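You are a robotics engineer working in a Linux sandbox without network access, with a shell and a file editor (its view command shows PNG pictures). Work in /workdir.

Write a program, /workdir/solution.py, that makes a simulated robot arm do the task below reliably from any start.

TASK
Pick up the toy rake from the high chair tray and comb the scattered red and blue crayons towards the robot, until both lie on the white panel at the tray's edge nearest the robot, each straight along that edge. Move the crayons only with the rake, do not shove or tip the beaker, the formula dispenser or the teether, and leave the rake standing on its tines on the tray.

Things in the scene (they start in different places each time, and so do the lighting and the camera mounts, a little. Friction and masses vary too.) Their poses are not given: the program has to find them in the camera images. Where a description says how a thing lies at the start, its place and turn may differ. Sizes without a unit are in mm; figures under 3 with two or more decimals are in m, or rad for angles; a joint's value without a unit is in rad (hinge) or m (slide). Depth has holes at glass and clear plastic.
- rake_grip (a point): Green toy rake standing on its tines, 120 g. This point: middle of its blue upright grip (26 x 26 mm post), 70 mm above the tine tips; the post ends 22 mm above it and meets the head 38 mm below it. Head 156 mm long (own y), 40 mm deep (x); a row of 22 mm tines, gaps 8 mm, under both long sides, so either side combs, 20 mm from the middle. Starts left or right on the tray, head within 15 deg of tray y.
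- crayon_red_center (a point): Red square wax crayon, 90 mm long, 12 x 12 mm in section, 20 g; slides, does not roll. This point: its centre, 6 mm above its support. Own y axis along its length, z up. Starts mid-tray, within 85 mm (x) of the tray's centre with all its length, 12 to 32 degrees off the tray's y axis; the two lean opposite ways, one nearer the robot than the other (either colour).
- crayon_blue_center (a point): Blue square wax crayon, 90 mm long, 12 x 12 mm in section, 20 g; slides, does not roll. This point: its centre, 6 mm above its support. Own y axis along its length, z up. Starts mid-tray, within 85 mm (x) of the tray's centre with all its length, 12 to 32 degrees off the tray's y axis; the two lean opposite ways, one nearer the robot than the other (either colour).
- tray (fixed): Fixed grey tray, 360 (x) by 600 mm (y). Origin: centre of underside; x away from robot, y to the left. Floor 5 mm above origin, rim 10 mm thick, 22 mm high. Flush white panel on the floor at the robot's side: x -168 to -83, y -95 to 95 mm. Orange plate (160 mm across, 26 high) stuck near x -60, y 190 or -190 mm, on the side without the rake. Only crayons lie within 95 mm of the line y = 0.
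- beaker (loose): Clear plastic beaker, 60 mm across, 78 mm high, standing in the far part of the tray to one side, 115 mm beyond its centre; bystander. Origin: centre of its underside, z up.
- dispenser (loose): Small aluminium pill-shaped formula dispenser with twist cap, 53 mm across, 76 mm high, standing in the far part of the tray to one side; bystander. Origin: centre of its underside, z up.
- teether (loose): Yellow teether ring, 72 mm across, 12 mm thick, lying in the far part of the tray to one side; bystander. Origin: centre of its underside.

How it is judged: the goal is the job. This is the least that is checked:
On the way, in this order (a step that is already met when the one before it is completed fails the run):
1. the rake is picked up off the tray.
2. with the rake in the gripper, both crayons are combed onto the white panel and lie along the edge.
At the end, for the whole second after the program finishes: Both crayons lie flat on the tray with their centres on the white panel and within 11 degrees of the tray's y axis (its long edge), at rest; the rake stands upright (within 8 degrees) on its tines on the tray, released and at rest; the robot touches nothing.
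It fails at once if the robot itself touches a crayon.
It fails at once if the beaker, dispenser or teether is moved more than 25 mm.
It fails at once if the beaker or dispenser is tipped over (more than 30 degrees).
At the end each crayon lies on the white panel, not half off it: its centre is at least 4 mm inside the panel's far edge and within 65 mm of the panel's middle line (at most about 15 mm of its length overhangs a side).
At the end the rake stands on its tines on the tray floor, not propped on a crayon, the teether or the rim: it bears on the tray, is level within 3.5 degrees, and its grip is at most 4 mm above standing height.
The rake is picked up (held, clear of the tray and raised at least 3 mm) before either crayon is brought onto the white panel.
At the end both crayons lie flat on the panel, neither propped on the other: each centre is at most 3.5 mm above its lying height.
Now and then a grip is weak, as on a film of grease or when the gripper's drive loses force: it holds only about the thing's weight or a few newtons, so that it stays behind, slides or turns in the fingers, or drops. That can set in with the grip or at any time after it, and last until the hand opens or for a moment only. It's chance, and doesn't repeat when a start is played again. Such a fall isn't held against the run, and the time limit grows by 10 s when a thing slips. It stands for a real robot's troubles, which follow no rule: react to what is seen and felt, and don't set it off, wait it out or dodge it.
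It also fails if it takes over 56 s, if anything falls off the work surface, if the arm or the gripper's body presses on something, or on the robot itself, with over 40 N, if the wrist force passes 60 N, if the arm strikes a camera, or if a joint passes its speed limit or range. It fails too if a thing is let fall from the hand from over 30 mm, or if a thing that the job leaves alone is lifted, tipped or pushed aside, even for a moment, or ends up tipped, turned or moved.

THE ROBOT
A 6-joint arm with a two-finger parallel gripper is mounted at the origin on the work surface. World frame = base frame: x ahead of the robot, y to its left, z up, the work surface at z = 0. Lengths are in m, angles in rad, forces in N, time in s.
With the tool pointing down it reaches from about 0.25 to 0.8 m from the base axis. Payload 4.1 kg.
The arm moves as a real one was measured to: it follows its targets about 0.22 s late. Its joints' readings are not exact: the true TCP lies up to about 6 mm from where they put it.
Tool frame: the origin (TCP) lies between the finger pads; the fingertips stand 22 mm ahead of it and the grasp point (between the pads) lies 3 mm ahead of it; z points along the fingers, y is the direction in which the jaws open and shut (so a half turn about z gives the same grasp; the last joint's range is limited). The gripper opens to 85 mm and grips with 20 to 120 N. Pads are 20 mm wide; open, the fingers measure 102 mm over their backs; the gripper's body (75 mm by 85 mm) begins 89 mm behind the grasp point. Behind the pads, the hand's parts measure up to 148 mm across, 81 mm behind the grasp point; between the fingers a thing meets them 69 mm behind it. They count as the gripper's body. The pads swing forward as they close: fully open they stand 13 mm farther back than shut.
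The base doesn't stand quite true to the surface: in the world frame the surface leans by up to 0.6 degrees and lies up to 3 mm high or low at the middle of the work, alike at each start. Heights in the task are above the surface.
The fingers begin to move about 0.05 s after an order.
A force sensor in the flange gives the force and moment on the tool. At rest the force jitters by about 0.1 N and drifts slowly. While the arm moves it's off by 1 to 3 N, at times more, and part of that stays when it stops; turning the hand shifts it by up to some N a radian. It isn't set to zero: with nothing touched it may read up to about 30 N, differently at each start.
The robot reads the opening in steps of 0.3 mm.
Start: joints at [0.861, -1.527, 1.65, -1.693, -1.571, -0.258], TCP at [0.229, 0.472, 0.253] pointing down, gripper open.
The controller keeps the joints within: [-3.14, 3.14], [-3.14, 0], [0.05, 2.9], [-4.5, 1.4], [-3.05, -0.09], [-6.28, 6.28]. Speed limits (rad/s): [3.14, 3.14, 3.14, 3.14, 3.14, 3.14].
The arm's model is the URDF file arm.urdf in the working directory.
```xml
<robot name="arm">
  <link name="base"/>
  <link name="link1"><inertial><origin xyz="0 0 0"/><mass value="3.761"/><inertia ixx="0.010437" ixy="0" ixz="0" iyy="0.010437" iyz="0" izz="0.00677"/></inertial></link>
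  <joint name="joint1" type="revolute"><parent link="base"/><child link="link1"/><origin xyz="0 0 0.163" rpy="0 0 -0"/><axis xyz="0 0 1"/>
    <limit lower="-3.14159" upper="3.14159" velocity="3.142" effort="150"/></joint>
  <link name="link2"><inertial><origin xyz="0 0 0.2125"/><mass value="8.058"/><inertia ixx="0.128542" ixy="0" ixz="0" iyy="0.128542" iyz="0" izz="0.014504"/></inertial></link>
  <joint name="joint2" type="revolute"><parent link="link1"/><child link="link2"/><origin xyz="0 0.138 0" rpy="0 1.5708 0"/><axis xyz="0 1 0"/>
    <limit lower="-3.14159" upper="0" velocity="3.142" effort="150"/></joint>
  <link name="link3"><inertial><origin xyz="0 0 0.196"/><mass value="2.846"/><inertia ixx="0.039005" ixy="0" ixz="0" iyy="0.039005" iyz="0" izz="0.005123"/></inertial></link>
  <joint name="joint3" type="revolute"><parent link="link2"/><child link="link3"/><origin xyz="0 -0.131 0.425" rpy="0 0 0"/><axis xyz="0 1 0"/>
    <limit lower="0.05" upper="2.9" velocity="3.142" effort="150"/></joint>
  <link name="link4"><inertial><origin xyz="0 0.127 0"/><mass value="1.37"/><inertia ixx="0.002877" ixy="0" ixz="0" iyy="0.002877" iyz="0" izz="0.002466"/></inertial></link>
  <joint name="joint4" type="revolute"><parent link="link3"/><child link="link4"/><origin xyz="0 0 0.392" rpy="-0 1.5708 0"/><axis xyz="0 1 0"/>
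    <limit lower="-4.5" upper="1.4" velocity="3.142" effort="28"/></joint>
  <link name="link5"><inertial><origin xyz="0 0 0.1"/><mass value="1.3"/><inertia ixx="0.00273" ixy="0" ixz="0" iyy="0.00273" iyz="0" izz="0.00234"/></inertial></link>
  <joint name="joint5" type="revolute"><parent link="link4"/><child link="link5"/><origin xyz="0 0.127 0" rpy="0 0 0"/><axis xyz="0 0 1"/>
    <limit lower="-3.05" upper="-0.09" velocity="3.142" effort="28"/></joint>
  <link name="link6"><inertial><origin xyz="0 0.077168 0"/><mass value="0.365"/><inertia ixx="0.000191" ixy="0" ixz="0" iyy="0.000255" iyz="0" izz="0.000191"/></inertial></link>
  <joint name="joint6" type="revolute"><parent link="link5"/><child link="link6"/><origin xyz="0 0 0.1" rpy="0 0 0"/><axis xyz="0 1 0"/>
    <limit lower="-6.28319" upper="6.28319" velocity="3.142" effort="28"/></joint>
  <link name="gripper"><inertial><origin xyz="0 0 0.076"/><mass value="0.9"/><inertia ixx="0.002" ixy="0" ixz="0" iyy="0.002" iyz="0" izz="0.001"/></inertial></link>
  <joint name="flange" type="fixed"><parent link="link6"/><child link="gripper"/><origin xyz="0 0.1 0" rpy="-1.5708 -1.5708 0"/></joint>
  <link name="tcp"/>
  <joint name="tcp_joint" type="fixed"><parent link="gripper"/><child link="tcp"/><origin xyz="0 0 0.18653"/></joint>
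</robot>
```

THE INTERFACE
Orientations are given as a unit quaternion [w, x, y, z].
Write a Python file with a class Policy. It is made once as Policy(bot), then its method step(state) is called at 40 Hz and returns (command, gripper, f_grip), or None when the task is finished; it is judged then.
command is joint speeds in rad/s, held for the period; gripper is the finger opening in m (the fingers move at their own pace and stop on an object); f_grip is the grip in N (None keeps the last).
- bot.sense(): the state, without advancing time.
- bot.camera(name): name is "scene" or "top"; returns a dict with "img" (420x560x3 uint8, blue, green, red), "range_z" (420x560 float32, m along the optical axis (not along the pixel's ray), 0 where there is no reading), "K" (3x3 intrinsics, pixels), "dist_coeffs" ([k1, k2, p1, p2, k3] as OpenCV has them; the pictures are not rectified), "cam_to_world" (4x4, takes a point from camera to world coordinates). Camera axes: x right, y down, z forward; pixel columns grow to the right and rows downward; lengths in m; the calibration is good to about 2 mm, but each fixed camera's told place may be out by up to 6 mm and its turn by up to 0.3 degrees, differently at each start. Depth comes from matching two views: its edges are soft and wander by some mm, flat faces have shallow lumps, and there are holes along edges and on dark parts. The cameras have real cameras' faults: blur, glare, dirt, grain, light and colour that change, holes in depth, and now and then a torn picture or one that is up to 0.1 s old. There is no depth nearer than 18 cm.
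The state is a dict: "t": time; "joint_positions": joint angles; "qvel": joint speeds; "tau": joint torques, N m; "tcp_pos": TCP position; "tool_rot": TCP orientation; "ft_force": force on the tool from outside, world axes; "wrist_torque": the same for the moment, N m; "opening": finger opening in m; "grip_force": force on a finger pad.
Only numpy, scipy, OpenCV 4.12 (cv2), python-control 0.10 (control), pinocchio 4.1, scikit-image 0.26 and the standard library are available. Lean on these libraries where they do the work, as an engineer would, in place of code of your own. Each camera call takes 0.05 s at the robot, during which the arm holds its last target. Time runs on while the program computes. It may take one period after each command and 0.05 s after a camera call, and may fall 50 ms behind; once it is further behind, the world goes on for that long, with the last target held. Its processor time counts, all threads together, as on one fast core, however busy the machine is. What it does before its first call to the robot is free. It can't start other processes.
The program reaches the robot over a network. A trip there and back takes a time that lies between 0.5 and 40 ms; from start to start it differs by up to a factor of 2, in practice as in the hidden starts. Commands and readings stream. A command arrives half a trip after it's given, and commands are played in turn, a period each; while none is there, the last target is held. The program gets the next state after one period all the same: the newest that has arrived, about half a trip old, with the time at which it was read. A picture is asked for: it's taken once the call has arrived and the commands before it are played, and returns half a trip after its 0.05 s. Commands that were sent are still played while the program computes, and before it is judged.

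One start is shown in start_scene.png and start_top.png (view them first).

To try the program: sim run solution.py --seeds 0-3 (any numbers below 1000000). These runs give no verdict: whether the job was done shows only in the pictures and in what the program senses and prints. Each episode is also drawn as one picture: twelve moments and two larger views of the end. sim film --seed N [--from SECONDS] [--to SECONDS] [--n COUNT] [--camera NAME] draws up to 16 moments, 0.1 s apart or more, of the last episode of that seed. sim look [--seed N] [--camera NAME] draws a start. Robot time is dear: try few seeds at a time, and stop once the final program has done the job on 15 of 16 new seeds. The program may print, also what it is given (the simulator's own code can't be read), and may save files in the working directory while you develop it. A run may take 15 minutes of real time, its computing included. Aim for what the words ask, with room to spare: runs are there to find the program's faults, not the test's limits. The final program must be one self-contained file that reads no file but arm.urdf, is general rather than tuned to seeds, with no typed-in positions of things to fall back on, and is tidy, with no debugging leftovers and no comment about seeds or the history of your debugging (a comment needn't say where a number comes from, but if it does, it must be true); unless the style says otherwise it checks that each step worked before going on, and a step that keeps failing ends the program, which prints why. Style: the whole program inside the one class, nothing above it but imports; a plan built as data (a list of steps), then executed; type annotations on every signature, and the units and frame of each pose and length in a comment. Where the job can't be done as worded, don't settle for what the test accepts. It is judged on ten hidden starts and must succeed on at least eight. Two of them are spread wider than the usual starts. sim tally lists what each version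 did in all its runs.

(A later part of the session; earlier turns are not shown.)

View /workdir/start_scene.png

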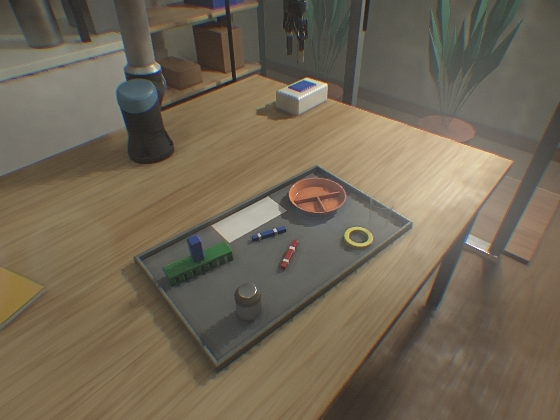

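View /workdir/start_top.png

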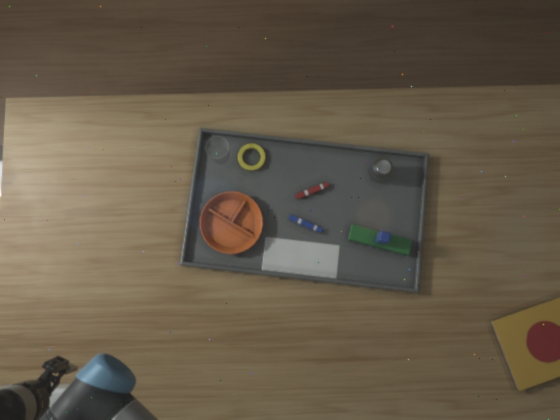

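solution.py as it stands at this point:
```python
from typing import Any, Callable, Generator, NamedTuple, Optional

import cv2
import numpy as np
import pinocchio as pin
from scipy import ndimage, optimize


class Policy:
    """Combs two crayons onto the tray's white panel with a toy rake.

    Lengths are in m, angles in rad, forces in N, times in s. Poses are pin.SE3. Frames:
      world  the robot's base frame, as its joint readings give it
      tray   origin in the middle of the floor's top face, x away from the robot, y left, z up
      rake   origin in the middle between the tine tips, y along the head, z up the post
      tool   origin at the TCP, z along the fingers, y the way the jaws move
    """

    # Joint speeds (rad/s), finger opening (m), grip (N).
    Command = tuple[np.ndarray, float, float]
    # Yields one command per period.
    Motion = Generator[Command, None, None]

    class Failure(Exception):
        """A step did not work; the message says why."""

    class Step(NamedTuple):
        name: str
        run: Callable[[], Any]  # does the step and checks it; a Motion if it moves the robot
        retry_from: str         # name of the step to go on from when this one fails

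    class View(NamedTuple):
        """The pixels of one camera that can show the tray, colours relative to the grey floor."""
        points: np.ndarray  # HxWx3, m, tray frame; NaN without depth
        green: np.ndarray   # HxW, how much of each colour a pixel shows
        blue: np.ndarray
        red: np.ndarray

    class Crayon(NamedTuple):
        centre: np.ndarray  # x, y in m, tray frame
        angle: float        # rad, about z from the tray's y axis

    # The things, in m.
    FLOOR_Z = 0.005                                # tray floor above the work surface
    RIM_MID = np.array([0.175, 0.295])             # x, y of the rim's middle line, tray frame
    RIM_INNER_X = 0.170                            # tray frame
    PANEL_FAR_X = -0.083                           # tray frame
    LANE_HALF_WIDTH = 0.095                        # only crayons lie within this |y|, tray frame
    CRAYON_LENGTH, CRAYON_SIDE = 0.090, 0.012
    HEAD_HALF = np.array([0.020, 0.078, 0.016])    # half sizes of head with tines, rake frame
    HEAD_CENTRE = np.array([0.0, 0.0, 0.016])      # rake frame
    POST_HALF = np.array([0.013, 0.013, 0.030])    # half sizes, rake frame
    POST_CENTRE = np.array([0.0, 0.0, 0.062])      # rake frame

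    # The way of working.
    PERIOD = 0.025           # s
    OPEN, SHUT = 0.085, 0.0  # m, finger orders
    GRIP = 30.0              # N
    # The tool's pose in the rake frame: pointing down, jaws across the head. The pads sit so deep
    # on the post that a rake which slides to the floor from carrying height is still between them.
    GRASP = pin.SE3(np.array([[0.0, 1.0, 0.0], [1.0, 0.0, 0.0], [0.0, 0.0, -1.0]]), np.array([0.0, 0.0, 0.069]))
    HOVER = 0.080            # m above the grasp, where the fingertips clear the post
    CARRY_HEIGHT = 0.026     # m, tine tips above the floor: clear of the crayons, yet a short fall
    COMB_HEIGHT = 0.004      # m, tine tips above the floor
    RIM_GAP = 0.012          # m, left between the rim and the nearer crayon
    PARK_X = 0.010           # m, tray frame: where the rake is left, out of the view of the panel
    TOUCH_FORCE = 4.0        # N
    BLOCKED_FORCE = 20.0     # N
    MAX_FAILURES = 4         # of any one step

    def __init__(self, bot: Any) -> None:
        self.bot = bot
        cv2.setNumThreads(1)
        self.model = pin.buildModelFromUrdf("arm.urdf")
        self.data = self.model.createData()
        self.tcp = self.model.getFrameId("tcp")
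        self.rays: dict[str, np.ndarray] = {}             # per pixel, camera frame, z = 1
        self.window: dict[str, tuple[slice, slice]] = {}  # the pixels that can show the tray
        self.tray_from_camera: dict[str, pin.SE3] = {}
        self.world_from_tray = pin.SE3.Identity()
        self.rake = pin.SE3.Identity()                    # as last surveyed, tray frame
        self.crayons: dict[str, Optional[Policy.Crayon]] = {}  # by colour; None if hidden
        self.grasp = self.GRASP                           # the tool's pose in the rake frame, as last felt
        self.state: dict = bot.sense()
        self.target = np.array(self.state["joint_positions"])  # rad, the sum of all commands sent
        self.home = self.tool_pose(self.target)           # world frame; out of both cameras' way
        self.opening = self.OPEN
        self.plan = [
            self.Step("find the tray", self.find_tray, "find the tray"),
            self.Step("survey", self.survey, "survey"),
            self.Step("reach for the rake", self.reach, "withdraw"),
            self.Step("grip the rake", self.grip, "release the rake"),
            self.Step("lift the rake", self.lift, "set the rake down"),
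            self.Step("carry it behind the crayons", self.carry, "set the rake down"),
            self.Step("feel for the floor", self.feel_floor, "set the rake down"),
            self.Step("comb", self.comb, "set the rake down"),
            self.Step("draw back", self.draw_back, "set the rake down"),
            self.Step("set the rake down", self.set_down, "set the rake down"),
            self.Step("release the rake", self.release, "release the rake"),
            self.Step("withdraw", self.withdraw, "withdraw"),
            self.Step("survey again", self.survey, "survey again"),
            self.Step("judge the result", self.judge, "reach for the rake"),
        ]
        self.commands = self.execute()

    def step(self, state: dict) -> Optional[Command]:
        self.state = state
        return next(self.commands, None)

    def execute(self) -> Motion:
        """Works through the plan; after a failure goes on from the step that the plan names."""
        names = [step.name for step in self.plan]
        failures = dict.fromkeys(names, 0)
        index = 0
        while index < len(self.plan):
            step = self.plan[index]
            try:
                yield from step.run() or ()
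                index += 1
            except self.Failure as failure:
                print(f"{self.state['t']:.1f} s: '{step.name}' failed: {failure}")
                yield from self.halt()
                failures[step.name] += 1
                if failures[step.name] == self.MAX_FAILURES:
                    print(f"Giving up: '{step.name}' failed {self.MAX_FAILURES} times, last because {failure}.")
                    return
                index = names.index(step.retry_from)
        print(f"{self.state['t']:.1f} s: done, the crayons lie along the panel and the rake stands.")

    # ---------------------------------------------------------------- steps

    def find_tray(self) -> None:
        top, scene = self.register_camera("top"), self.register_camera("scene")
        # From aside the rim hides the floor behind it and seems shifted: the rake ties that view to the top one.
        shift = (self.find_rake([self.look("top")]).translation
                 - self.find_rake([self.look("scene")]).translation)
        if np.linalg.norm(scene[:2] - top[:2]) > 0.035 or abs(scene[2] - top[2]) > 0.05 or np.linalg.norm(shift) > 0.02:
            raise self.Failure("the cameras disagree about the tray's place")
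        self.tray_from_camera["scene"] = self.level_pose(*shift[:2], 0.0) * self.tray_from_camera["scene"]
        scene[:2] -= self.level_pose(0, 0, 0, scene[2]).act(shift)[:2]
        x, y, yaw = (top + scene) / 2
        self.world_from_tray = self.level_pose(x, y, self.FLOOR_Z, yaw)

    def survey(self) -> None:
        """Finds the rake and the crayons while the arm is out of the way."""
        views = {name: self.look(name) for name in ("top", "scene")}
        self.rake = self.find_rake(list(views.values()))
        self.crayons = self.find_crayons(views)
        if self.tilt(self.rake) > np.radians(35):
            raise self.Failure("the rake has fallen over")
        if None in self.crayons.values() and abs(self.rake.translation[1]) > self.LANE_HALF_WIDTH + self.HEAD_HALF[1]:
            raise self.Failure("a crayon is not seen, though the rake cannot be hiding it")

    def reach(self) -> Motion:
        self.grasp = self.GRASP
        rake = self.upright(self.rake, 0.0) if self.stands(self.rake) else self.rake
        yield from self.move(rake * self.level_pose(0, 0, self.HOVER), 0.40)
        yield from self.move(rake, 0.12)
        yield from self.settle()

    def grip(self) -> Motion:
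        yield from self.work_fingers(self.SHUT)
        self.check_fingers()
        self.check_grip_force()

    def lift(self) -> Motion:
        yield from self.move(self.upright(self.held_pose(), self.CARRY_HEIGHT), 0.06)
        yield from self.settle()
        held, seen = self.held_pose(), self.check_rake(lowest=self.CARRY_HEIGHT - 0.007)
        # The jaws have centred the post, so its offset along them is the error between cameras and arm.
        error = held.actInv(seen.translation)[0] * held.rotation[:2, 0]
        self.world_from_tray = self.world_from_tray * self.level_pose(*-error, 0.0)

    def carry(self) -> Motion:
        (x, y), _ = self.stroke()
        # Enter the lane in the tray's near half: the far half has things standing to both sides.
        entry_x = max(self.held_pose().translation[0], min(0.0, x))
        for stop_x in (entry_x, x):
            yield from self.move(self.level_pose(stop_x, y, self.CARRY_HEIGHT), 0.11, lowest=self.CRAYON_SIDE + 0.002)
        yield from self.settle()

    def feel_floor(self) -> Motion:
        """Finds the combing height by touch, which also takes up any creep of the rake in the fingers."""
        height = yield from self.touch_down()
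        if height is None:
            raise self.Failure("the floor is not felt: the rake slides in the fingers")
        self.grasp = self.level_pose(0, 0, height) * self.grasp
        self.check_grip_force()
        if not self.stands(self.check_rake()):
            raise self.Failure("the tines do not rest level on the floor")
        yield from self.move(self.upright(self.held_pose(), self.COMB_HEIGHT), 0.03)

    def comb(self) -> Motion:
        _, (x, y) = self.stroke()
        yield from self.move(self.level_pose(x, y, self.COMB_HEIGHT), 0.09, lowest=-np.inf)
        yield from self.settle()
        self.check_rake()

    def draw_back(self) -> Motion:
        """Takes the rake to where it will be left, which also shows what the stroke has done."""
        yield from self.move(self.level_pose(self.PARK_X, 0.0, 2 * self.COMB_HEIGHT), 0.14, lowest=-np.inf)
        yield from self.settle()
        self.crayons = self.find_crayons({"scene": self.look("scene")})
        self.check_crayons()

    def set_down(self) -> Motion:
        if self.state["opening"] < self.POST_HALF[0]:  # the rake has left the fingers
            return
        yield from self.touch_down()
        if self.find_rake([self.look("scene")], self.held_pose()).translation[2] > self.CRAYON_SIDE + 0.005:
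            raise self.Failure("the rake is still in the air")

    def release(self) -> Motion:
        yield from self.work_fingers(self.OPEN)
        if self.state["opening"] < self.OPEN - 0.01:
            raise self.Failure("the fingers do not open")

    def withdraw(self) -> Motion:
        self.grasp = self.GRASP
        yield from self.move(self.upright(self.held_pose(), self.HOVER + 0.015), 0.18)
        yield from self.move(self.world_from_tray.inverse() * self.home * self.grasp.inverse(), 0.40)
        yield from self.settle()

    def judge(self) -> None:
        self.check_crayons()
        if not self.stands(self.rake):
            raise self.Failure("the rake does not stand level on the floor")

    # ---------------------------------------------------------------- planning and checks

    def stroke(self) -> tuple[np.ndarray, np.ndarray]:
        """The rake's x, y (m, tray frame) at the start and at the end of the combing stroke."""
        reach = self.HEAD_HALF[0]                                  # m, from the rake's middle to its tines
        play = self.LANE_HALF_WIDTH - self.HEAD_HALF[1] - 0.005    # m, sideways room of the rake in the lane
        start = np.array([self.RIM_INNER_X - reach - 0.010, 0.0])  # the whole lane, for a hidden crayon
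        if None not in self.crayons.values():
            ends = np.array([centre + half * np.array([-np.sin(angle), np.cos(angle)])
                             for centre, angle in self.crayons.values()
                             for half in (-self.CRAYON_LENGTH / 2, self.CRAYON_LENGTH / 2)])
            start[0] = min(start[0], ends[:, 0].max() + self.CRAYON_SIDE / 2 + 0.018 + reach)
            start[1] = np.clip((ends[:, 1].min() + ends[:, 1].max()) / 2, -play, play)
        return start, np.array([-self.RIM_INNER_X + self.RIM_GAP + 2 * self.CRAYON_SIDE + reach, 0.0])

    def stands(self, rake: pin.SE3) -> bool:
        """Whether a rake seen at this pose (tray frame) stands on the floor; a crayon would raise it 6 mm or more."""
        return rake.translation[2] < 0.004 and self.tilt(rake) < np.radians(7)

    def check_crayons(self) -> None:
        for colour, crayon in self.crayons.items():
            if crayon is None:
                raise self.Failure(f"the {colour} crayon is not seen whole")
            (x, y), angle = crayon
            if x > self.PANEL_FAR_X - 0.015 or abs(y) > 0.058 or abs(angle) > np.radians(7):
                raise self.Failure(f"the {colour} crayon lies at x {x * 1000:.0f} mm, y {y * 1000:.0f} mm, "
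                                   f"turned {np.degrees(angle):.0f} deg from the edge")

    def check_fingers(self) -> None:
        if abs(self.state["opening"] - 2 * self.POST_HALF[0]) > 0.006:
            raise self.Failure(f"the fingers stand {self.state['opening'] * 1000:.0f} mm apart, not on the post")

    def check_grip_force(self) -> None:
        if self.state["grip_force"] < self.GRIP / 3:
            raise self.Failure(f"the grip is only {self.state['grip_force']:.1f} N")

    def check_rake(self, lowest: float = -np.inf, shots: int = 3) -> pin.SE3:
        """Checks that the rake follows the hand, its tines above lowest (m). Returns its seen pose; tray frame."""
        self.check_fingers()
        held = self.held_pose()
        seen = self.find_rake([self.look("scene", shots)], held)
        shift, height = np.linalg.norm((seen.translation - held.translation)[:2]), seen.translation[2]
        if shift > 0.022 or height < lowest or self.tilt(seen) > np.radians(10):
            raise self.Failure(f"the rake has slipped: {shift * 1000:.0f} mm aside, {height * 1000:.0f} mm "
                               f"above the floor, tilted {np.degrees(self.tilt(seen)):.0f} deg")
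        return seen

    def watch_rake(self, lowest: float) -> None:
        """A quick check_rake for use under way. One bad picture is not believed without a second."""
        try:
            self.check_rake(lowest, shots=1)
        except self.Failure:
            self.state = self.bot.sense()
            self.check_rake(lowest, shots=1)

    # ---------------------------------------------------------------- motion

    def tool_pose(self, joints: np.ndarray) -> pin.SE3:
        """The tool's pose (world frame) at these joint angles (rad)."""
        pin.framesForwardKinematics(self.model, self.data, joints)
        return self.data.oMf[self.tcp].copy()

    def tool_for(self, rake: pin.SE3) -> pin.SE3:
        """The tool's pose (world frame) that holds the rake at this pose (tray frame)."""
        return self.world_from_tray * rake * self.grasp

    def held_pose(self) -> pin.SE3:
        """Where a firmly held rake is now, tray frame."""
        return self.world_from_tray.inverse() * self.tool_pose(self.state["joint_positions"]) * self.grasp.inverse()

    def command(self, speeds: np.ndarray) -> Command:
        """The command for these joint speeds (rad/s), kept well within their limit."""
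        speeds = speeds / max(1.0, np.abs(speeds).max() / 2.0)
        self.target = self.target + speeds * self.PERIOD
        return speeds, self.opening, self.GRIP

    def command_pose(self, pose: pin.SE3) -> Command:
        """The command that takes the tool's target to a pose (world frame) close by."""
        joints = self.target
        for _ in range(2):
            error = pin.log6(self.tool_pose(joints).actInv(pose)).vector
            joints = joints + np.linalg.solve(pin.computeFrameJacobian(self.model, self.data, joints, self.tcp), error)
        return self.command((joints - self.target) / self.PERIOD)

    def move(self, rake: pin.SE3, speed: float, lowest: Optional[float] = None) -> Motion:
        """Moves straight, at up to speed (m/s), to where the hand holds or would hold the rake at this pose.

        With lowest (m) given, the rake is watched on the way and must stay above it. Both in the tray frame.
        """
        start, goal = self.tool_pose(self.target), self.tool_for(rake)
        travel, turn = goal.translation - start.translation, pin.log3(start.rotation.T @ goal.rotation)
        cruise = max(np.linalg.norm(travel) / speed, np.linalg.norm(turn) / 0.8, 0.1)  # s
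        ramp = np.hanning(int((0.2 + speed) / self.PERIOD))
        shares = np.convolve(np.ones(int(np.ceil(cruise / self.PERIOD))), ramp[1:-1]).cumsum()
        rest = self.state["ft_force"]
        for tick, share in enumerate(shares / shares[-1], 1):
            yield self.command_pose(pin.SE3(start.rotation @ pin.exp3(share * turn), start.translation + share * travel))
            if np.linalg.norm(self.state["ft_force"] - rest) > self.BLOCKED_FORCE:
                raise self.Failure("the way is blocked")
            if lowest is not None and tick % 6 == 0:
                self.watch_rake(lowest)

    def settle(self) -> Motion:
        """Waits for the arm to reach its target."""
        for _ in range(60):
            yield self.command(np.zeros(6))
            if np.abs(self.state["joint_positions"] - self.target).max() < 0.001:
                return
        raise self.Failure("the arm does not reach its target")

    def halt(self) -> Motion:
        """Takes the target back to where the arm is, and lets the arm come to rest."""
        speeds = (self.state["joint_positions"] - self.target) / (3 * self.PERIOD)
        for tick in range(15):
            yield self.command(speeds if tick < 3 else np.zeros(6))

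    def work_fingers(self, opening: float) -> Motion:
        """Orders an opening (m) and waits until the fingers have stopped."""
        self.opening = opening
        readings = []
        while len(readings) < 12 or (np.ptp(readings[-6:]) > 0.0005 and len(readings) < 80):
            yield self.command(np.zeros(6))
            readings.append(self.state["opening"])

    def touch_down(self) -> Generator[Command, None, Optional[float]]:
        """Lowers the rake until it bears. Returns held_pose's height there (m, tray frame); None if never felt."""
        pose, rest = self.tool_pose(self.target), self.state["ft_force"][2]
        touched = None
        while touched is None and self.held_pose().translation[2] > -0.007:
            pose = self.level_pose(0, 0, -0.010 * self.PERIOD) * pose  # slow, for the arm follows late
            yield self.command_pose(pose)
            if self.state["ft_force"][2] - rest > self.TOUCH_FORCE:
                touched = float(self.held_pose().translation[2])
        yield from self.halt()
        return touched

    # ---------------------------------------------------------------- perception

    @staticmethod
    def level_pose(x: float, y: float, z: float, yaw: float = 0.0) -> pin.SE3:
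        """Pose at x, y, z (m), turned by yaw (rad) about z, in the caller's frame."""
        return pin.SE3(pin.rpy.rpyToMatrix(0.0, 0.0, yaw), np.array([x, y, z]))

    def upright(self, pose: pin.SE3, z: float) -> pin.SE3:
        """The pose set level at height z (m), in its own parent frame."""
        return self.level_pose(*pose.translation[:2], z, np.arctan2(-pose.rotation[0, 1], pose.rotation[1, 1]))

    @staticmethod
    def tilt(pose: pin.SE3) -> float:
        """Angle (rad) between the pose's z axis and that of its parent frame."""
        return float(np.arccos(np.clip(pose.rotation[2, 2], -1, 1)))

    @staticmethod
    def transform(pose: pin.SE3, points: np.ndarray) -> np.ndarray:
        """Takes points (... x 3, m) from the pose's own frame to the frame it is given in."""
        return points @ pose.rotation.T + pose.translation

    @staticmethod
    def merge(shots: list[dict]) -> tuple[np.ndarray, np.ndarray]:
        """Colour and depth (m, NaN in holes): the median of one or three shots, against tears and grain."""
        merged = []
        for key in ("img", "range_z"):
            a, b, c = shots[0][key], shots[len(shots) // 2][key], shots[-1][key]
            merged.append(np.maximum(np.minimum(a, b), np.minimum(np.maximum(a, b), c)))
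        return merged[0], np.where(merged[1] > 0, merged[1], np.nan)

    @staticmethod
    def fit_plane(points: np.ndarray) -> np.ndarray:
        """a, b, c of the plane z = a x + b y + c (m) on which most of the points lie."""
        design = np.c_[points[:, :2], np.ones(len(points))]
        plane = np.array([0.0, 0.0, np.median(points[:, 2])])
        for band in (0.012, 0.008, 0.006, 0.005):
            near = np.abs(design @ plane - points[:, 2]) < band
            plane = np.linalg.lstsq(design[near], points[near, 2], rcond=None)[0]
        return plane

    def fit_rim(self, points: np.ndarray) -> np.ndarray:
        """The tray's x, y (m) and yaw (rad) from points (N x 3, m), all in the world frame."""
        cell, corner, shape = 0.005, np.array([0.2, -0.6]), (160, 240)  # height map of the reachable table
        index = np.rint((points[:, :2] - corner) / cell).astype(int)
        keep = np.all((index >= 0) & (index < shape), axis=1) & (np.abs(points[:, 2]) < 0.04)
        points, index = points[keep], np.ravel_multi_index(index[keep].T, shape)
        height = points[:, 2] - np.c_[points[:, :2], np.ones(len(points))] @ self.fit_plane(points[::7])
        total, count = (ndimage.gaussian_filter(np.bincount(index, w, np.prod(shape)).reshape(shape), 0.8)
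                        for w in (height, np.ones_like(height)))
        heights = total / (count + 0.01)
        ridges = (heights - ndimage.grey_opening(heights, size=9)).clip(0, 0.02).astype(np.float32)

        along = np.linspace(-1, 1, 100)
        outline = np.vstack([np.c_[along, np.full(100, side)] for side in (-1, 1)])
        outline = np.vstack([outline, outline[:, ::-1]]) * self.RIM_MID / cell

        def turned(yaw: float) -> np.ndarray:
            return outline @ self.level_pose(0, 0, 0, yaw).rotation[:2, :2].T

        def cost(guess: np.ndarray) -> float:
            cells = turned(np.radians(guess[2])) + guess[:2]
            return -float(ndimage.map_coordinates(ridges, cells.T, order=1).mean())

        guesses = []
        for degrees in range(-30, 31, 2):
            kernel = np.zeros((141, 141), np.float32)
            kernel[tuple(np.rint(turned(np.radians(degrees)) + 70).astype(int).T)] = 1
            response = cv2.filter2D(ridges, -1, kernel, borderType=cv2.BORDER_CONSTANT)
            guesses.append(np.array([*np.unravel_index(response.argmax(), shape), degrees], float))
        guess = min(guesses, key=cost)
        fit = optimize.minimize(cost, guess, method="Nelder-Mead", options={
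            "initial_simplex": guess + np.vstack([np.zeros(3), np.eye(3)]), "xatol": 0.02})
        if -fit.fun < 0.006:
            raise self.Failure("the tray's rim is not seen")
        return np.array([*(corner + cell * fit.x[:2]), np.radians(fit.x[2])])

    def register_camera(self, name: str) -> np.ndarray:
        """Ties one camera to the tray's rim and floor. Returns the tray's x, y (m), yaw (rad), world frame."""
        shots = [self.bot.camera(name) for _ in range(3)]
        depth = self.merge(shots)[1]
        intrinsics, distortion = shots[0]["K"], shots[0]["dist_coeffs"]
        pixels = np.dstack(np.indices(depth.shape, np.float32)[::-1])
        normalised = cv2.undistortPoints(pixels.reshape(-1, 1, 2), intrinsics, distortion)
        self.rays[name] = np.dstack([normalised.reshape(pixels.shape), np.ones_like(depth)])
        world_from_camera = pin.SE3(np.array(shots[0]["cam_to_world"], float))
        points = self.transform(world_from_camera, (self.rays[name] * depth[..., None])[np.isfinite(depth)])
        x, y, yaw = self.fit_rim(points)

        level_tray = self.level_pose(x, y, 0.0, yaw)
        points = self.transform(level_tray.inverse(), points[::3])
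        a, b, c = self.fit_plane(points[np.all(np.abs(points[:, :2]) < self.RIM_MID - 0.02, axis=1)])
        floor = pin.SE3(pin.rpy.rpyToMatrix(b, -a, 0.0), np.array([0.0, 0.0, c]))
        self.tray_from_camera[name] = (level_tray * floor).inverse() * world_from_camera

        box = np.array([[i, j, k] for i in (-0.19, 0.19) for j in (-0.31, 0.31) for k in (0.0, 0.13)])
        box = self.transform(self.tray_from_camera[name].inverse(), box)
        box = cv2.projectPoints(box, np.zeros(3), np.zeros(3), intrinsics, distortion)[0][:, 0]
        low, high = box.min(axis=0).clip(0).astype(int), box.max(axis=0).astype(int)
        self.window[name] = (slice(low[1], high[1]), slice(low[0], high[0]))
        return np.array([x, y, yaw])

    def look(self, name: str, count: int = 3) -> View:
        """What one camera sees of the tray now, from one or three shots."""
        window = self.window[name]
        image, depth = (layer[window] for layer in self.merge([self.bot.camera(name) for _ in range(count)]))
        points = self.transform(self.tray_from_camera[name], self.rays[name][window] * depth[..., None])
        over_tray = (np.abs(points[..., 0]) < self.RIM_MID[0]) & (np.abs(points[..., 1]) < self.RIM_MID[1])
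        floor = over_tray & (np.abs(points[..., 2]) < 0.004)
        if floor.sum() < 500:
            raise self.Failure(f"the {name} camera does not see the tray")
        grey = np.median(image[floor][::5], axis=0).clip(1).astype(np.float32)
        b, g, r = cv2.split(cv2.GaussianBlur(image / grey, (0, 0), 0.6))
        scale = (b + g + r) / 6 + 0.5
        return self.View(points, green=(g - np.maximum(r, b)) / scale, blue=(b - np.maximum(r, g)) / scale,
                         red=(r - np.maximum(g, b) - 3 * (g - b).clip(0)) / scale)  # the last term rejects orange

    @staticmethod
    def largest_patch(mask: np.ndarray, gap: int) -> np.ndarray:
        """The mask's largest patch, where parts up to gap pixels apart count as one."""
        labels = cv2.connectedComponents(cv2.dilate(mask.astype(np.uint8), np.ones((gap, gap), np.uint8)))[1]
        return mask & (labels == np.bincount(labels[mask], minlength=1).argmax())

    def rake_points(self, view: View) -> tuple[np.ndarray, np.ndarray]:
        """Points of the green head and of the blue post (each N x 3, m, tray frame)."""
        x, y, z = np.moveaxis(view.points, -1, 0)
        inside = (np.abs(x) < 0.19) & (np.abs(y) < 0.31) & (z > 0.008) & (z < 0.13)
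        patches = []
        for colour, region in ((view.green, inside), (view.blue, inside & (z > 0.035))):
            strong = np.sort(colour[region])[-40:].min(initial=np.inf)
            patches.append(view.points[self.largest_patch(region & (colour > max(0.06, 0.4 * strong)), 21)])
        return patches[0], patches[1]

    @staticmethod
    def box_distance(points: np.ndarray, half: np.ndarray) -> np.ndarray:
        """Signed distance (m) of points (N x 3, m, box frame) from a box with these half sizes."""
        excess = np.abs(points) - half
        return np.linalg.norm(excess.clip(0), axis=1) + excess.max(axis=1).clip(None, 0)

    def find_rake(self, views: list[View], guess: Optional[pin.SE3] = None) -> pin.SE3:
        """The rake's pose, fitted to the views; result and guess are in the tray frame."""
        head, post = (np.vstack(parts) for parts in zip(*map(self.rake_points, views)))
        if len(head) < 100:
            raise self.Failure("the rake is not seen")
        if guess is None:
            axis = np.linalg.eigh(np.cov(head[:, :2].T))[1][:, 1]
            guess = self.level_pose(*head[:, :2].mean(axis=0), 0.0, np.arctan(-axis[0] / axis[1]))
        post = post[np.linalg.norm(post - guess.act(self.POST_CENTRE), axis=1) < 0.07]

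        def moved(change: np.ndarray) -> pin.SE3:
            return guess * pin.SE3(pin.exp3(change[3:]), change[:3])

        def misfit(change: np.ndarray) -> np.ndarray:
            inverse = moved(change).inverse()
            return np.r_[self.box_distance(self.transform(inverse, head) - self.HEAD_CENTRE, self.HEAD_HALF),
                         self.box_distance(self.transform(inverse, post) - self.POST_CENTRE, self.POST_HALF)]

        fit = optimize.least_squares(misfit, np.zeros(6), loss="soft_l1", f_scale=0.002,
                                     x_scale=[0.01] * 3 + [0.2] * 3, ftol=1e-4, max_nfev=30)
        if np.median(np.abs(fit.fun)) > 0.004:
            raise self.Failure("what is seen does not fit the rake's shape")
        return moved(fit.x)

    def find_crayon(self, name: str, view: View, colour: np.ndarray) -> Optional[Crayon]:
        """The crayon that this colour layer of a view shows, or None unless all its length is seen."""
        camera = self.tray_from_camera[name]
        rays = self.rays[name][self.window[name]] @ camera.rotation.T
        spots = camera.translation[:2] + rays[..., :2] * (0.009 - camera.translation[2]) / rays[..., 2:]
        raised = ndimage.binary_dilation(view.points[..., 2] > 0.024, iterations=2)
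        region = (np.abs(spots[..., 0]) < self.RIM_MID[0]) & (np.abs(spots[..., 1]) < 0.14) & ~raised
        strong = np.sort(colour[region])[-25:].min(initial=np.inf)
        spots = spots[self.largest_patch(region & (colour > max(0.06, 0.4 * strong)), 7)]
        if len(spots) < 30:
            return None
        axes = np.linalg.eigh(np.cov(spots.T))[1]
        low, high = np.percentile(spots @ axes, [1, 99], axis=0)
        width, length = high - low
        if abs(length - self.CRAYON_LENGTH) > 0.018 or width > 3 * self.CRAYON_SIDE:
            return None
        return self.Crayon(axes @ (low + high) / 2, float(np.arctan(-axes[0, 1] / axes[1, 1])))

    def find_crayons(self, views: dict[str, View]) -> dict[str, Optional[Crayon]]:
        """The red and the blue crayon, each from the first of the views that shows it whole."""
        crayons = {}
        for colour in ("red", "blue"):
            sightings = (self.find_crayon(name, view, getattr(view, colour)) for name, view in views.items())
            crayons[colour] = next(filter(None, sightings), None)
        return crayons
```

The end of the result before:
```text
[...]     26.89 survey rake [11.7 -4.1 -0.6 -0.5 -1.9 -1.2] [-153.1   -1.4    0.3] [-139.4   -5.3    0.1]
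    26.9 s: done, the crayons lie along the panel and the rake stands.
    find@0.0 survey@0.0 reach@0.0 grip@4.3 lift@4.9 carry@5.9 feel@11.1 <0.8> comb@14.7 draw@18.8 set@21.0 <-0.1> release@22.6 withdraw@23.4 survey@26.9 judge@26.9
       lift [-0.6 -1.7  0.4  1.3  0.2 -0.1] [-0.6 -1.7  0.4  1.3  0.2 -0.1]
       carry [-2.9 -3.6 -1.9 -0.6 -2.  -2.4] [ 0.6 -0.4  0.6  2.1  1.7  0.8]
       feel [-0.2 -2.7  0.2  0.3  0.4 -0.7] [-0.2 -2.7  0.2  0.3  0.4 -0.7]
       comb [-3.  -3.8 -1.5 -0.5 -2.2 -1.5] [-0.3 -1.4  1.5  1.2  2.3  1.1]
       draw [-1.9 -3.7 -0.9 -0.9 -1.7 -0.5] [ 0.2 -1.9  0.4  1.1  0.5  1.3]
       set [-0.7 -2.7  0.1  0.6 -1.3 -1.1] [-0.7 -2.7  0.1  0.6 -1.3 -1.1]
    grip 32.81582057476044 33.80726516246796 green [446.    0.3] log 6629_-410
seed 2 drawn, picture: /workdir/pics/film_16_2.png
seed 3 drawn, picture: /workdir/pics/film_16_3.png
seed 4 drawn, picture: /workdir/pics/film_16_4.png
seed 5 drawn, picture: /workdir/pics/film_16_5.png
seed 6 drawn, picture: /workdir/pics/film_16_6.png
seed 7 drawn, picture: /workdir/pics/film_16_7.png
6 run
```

```bash
cd /workdir; python3 - <<'E'
s=open('solution.py').read()
def between(a,b,new):
    global s
    i=s.index(a);j=s.index(b,i);s=s[:i]+new+s[j:]
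def rep(a,b):
    global s
    assert s.count(a)==1,a
    s=s.replace(a,b)
rep("        height = yield from self.touch_down()\n","        height = yield from self.touch_down(self.check_rake().translation[2])\n")
between("    def set_down(","    def release",'''    def set_down(self) -> Motion:
        if self.state["opening"] < self.POST_HALF[0]:  # the rake has left the fingers
            return
        rake = self.find_rake([self.look("scene")], self.held_pose())
        if self.stands(rake):  # it has slid down by itself
            return
        yield from self.touch_down(rake.translation[2])
        if self.find_rake([self.look("scene")], self.held_pose()).translation[2] > self.CRAYON_SIDE + 0.005:
            raise self.Failure("the rake is still in the air")

''')
between("    def touch_down(","    # ---------------------------------------------------------------- perception",'''    def touch_down(self, gap: float) -> Generator[Command, None, Optional[float]]:
        """Lowers a rake seen gap (m) above the floor until it bears on something.

        Returns the height of held_pose at the touch (m, tray frame), or None if none is felt.
        """
        pose, rest = self.tool_pose(self.target), self.state["ft_force"][2]
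        touched = None
        while touched is None and gap > -0.007:
            drop = self.PERIOD * (0.012 if gap > 0.004 else 0.005)  # m; slow, for the arm follows late
            pose, gap = self.level_pose(0, 0, -drop) * pose, gap - drop
            yield self.command_pose(pose)
            if self.state["ft_force"][2] - rest > self.TOUCH_FORCE:
                touched = float(self.held_pose().translation[2])
        yield from self.halt()
        return touched

''')
open('solution.py','w').write(s)
w=open('wrap.txt').read().replace("touch_down(s)","touch_down(s,g)").replace("touch_down();","touch_down(g);")
open('wrap.txt','w').write(w)
E
cat > inj.txt <<'E'

P2=Policy
class Policy(P2):
    loose=0
    def step(s,st):
        c=super().step(st)
        if c is None: return c
        x,y,z=s.held_pose().translation
        if s.loose==0 and COND: s.loose=1;print('INJECT',st['t'],x,y,z)
        if s.loose==1:
            if c[1]>.05: s.loose=2
            else: return c[0],0.029,c[2]
        return c
E
mk(){ (cat solution.py wrap.txt; sed "s/COND/$2/" inj.txt) > inj$1.py; sim run inj$1.py --seeds $1 > inj$1.log 2>&1; }
mk 10 "s.cur[:4]=='carr' and abs(y)<.135"; mk 11 "s.cur[:4]=='carr' and abs(y)<.07"; mk 12 "s.cur[:4]=='carr' and x>.02"; mk 13 "s.cur[:4]=='comb' and x<-.02"; cat inj1?.log
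```

```text
seed 10: ran (44.36 s, 0.07 s of it while the program computed)
  peaks (forces smoothed over 0.04 s; joint_speed as a share of its limit): {'wrist_N': 9.04, 'joint_speed': 0.34}
  printed:
    0.00 survey rake [-56.5 185.9   0.1   0.8   2.   -4.9] [-36.8   9.7  15.4] [ 45.1 -10.1 -26.6]
    INJECT 6.9333 -0.03762622241536205 0.12961220058381231 0.025928767112403425
    7.1 s: 'carry it behind the crayons' failed: the rake has slipped: 2 mm aside, 4 mm above the floor, tilted 5 deg
    15.85 survey rake [-30.8 113.4  -1.3   0.4   1.7  -3.9] None [ 45.1 -10.1 -26.6]
    15.8 s: 'judge the result' failed: the red crayon is not seen whole
    36.38 draw b rake [-30.8 113.4  -1.3   0.4   1.7  -3.9] [-153.    11.1   -2.6] [-135.1  -11.6    0.4]
    42.68 survey rake [10.2 -0.7 -0.9  0.1  1.  -0. ] [-153.7    8.6   -0.7] [-141.2   -9.4   -0.3]
    42.7 s: done, the crayons lie along the panel and the rake stands.
    find@0.0 survey@0.0 reach@0.0 grip@4.1 lift@4.7 carry@5.7 set@7.6 <None> release@12.0 withdraw@12.8 survey@15.8 judge@15.8 reach@16.6 grip@19.7 lift@20.3 carry@21.2 feel@25.7 <0.6> comb@29.6 draw@34.2 set@36.4 <-0.1> release@38.6 withdraw@39.4 survey@42.7 judge@42.7
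       lift [ 1.4 -1.1 -0.   0.6  1.7  0.6] [2.1 0.2 0.7 1.2 2.9 0.7]
       carry [ -1.9  -2.7 -21.6  -2.8  -1.7  -3.2] [4.1 1.7 0.9 2.5 3.6 1. ]
       feel [-1.5 -1.5 -0.8  0.4 -0.2 -0.8] [-0.3 -0.6 -0.   1.  -0.  -0.3]
       comb [-2.3 -1.8 -1.4 -0.7 -1.  -1.4] [2.2 1.9 0.5 1.5 2.2 1.2]
       draw [-1.3 -2.1 -1.5 -1.7 -1.2 -1.1] [ 1.5  1.4 -0.1  1.4  2.3  0.2]
       set [-0.7 -0.8 -1.4  0.2 -1.2 -0.9] [ 3.1  1.1  4.2  1.7  8.  -0.1]
    grip 0.0 33.17587852478027 green [463.    0.4] log 5629_83
seed 10 drawn, picture: /workdir/pics/film_17_10.png
1 run
seed 11: ran (43.46 s, 0.05 s of it while the program computed)
  peaks (forces smoothed over 0.04 s; joint_speed as a share of its limit): {'wrist_N': 6.17, 'joint_speed': 0.36}
  printed:
    0.00 survey rake [ -52.1 -190.5   -0.1   -0.     0.3   -0.5] [-44.7 -10.3  25.7] [ 40.7   9.3 -13. ]
    INJECT 8.7167 -0.02118294665952875 -0.06869116819471505 0.02587098903900284
    9.1 s: 'carry it behind the crayons' failed: the rake has slipped: 6 mm aside, 11 mm above the floor, tilted 4 deg
    14.57 survey rake [-20.2 -43.3   6.5  -0.5  19.3  -3.1] None [ 41.8  13.5 -12.6]
    14.6 s: 'judge the result' failed: the red crayon is not seen whole
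    35.30 draw b rake [-20.2 -43.3   6.5  -0.5  19.3  -3.1] [-153.1  -14.9    5. ] [-136.2    3.9    1.4]
    41.80 survey rake [11.6 -1.5 -0.7 -0.1 -0.2  1.2] [-152.3  -11.7    1. ] [-139.8    8.3    0.7]
    41.8 s: done, the crayons lie along the panel and the rake stands.
    find@0.0 survey@0.0 reach@0.0 grip@5.0 lift@5.6 carry@6.6 set@9.5 <25.4> release@10.3 withdraw@11.1 survey@14.6 judge@14.6 reach@15.3 grip@19.1 lift@19.7 carry@21.0 feel@24.6 <-1.0> comb@28.5 draw@33.1 set@35.3 <-0.2> release@37.4 withdraw@38.2 survey@41.8 judge@41.8
       lift [-6.  -3.1  1.   0.  -0.8  0.3] [ 0.7 -0.4  1.1  0.2 -0.7  0.9]
       carry [ -5.2  -3.  -15.5  -1.4  -6.3  -1.1] [3.4 0.3 1.7 1.9 4.3 2.2]
       feel [-0.1 -1.7  0.8  1.  -2.8  0.1] [ 1.3 -0.9  1.6  1.5 -2.7  0.2]
       comb [-1.6 -2.8 -0.8 -0.2 -5.2 -1. ] [1.8 0.6 1.1 1.5 1.3 2.2]
       draw [-0.5 -0.5 -0.9  0.3 -2.5  0.2] [1.3 0.4 1.1 1.7 0.8 2.2]
       set [ -5.7  -2.4 -14.9   0.5  -1.7  -0.3] [ 1.1 -0.7  0.3  1.5  3.8  2.3]
    grip 0.0 33.74496817588806 green [805.    0.4] log 6650_-685
seed 11 drawn, picture: /workdir/pics/film_18_11.png
1 run
seed 12: ran (44.48 s, 0.06 s of it while the program computed)
  peaks (forces smoothed over 0.04 s; joint_speed as a share of its limit): {'wrist_N': 7.96, 'joint_speed': 0.35}
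  printed:
    0.00 survey rake [-61.9 185.5   0.4   0.6   0.4   0.8] [-45.5  -2.2  21.9] [ 47.6  -6.8 -18.8]
    INJECT 9.3583 0.025474596983504568 -0.004931244825239286 0.02601007999413983
    9.6 s: 'carry it behind the crayons' failed: the rake has slipped: 5 mm aside, 9 mm above the floor, tilted 6 deg
    17.65 survey rake [42.9 -7.7 -0.4  1.  -0.9 -5.3] [-45.3  -2.9  21.7] None
    17.6 s: 'judge the result' failed: the red crayon lies at x -45 mm, y -3 mm, turned 22 deg from the edge
    36.55 draw b rake [42.9 -7.7 -0.4  1.  -0.9 -5.3] [-154.2   -5.9    0.2] [-132.5   -9.8    0.5]
    42.81 survey rake [11.7 -0.5 -0.8  0.2  0.4 -0.4] [-151.2   -2.    -0.2] [-137.6   -5.5   -0.2]
    42.8 s: done, the crayons lie along the panel and the rake stands.
    find@0.0 survey@0.0 reach@0.0 grip@4.0 lift@4.6 carry@5.6 set@10.0 <None> release@13.6 withdraw@14.3 survey@17.6 judge@17.6 reach@18.4 grip@21.8 lift@22.4 carry@23.4 feel@26.0 <0.2> comb@29.8 draw@34.4 set@36.5 <-0.1> release@38.7 withdraw@39.5 survey@42.8 judge@42.8
       lift [-0.9 -2.2 -0.1  0.2  0.9 -2.6] [ 0.2 -0.6  0.4  0.4  3.2 -0.1]
       carry [ -2.8  -4.6 -16.8  -0.5  -1.7  -3. ] [4.8 2.3 1.4 5.5 4.6 1. ]
       feel [ 0.7 -1.9 -0.2  0.7 -3.6 -0.9] [ 3.6 -1.1  0.4  1.7  0.3 -0.4]
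       comb [-1.4 -2.  -1.3 -0.3 -3.3 -1.8] [3.7 1.1 0.7 1.9 1.6 0.8]
       draw [ 0.1 -1.2 -1.3 -0.3 -0.7 -1. ] [2.2 2.9 0.3 1.7 0.5 1.5]
       set [ -0.3 -16.  -11.9 -12.9  -0.1  -6.8] [ 2.6 -1.1 -0.3  0.8  3.  -0.4]
    grip 0.0 32.96326518058777 green [522.    0.5] log 5549_78
seed 12 drawn, picture: /workdir/pics/film_19_12.png
1 run
seed 13: ran (26.16 s, 0.07 s of it while the program computed)
  peaks (forces smoothed over 0.04 s; joint_speed as a share of its limit): {'wrist_N': 7.64, 'joint_speed': 0.44}
  printed:
    0.00 survey rake [-65.2 197.1  -1.    0.    1.7   9.1] [-42.2   9.3  22.2] [ 34.8   9.4 -26.8]
    INJECT 16.675 -0.020655447795542143 0.004093923476628301 0.003986760062828873
    20.59 draw b rake [-65.2 197.1  -1.    0.    1.7   9.1] [-153.5   11.3   -1.9] [-132.6   -7.7   -1. ]
    24.47 survey rake [ 7.9 -0.8 -1.5  0.8 -0.3 -0. ] [-151.     6.7   -0.1] [-137.9   -4.7   -0.6]
    24.5 s: done, the crayons lie along the panel and the rake stands.
    find@0.0 survey@0.0 reach@0.0 grip@3.7 lift@4.3 carry@5.3 feel@10.4 <0.2> comb@14.4 draw@18.4 set@20.6 release@20.6 withdraw@21.6 survey@24.5 judge@24.5
       lift [ 4.9 -1.7 -1.2  0.6 -0.2 -0.3] [ 4.9 -1.7 -1.2  0.6 -0.2 -0.3]
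       carry [-5.6 -5.9 -1.7 -0.2 -1.4 -1.8] [0.4 0.4 0.3 1.5 5.2 0.8]
       feel [-2.7 -2.8 -1.3 -0.1 -0.9 -0.4] [-1.5 -1.9 -1.   0.   0.1  0.7]
       comb [-4.4 -3.7 -6.3 -1.  -2.5 -1.2] [0.9 2.2 0.9 2.5 1.4 1.2]
       draw [-3.1 -0.6 -7.8  0.5 -0.9 -0.2] [-0.2  0.3 -5.8  1.4  2.1  1.8]
       set [-3.4  0.3 -8.8  1.6  0.6 -0.1] [-3.4  0.3 -8.8  1.6  0.6 -0.1]
    grip 0.0 33.45719575881958 green [355.    0.5] log 4865_1457
seed 13 drawn, picture: /workdir/pics/film_20_13.png
1 run
```

View /workdir/pics/film_18_11.png

```bash
cd /workdir; sim film --seed 12 --from 9 --to 15 --n 12
```

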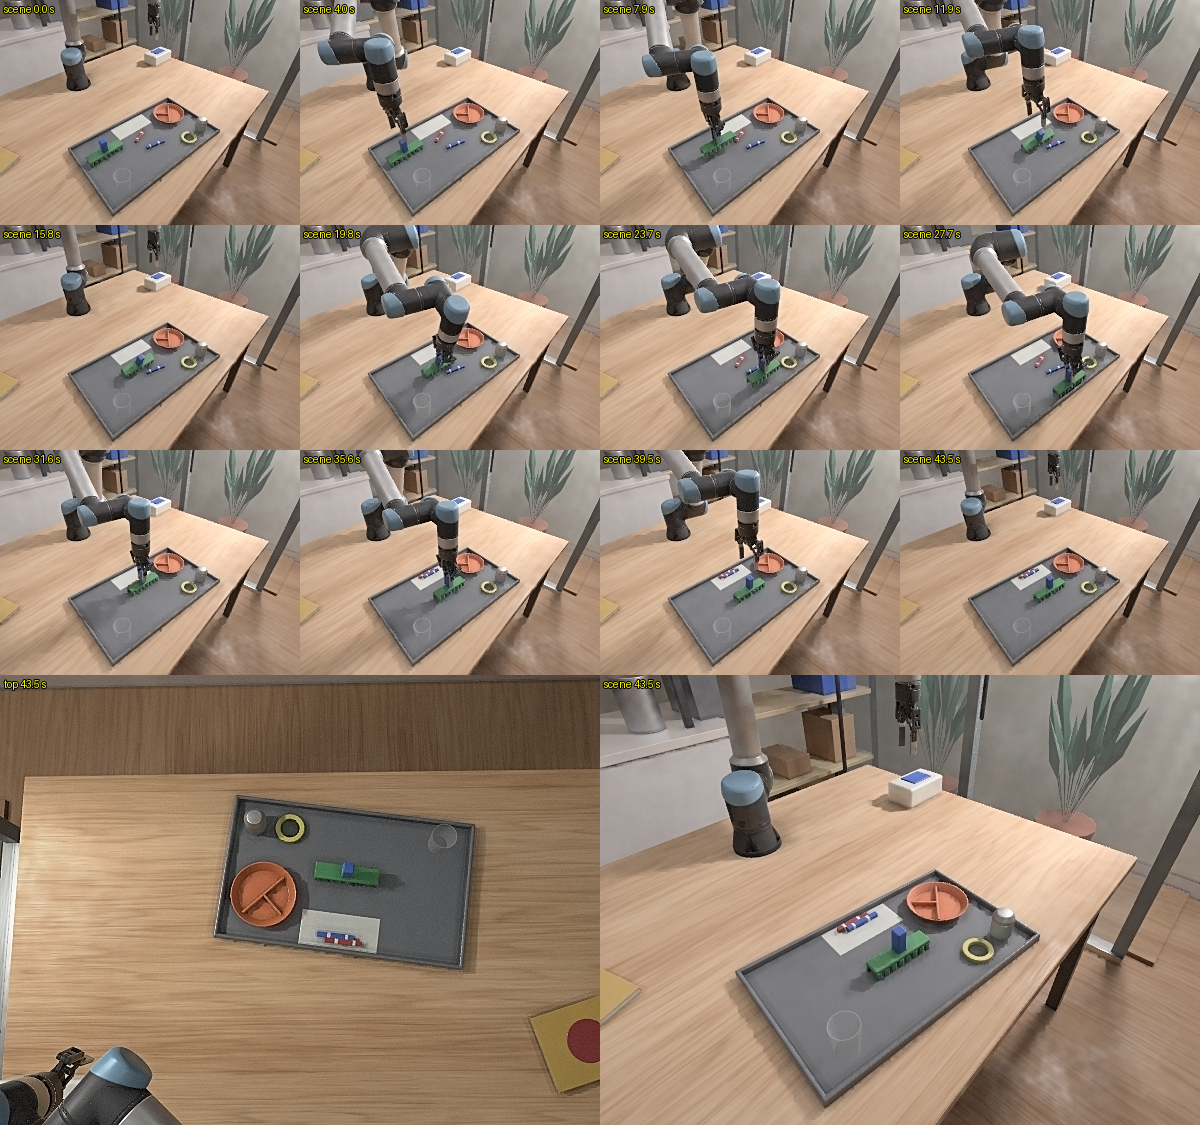

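```text
picture: /workdir/pics/part_0_12.png
```

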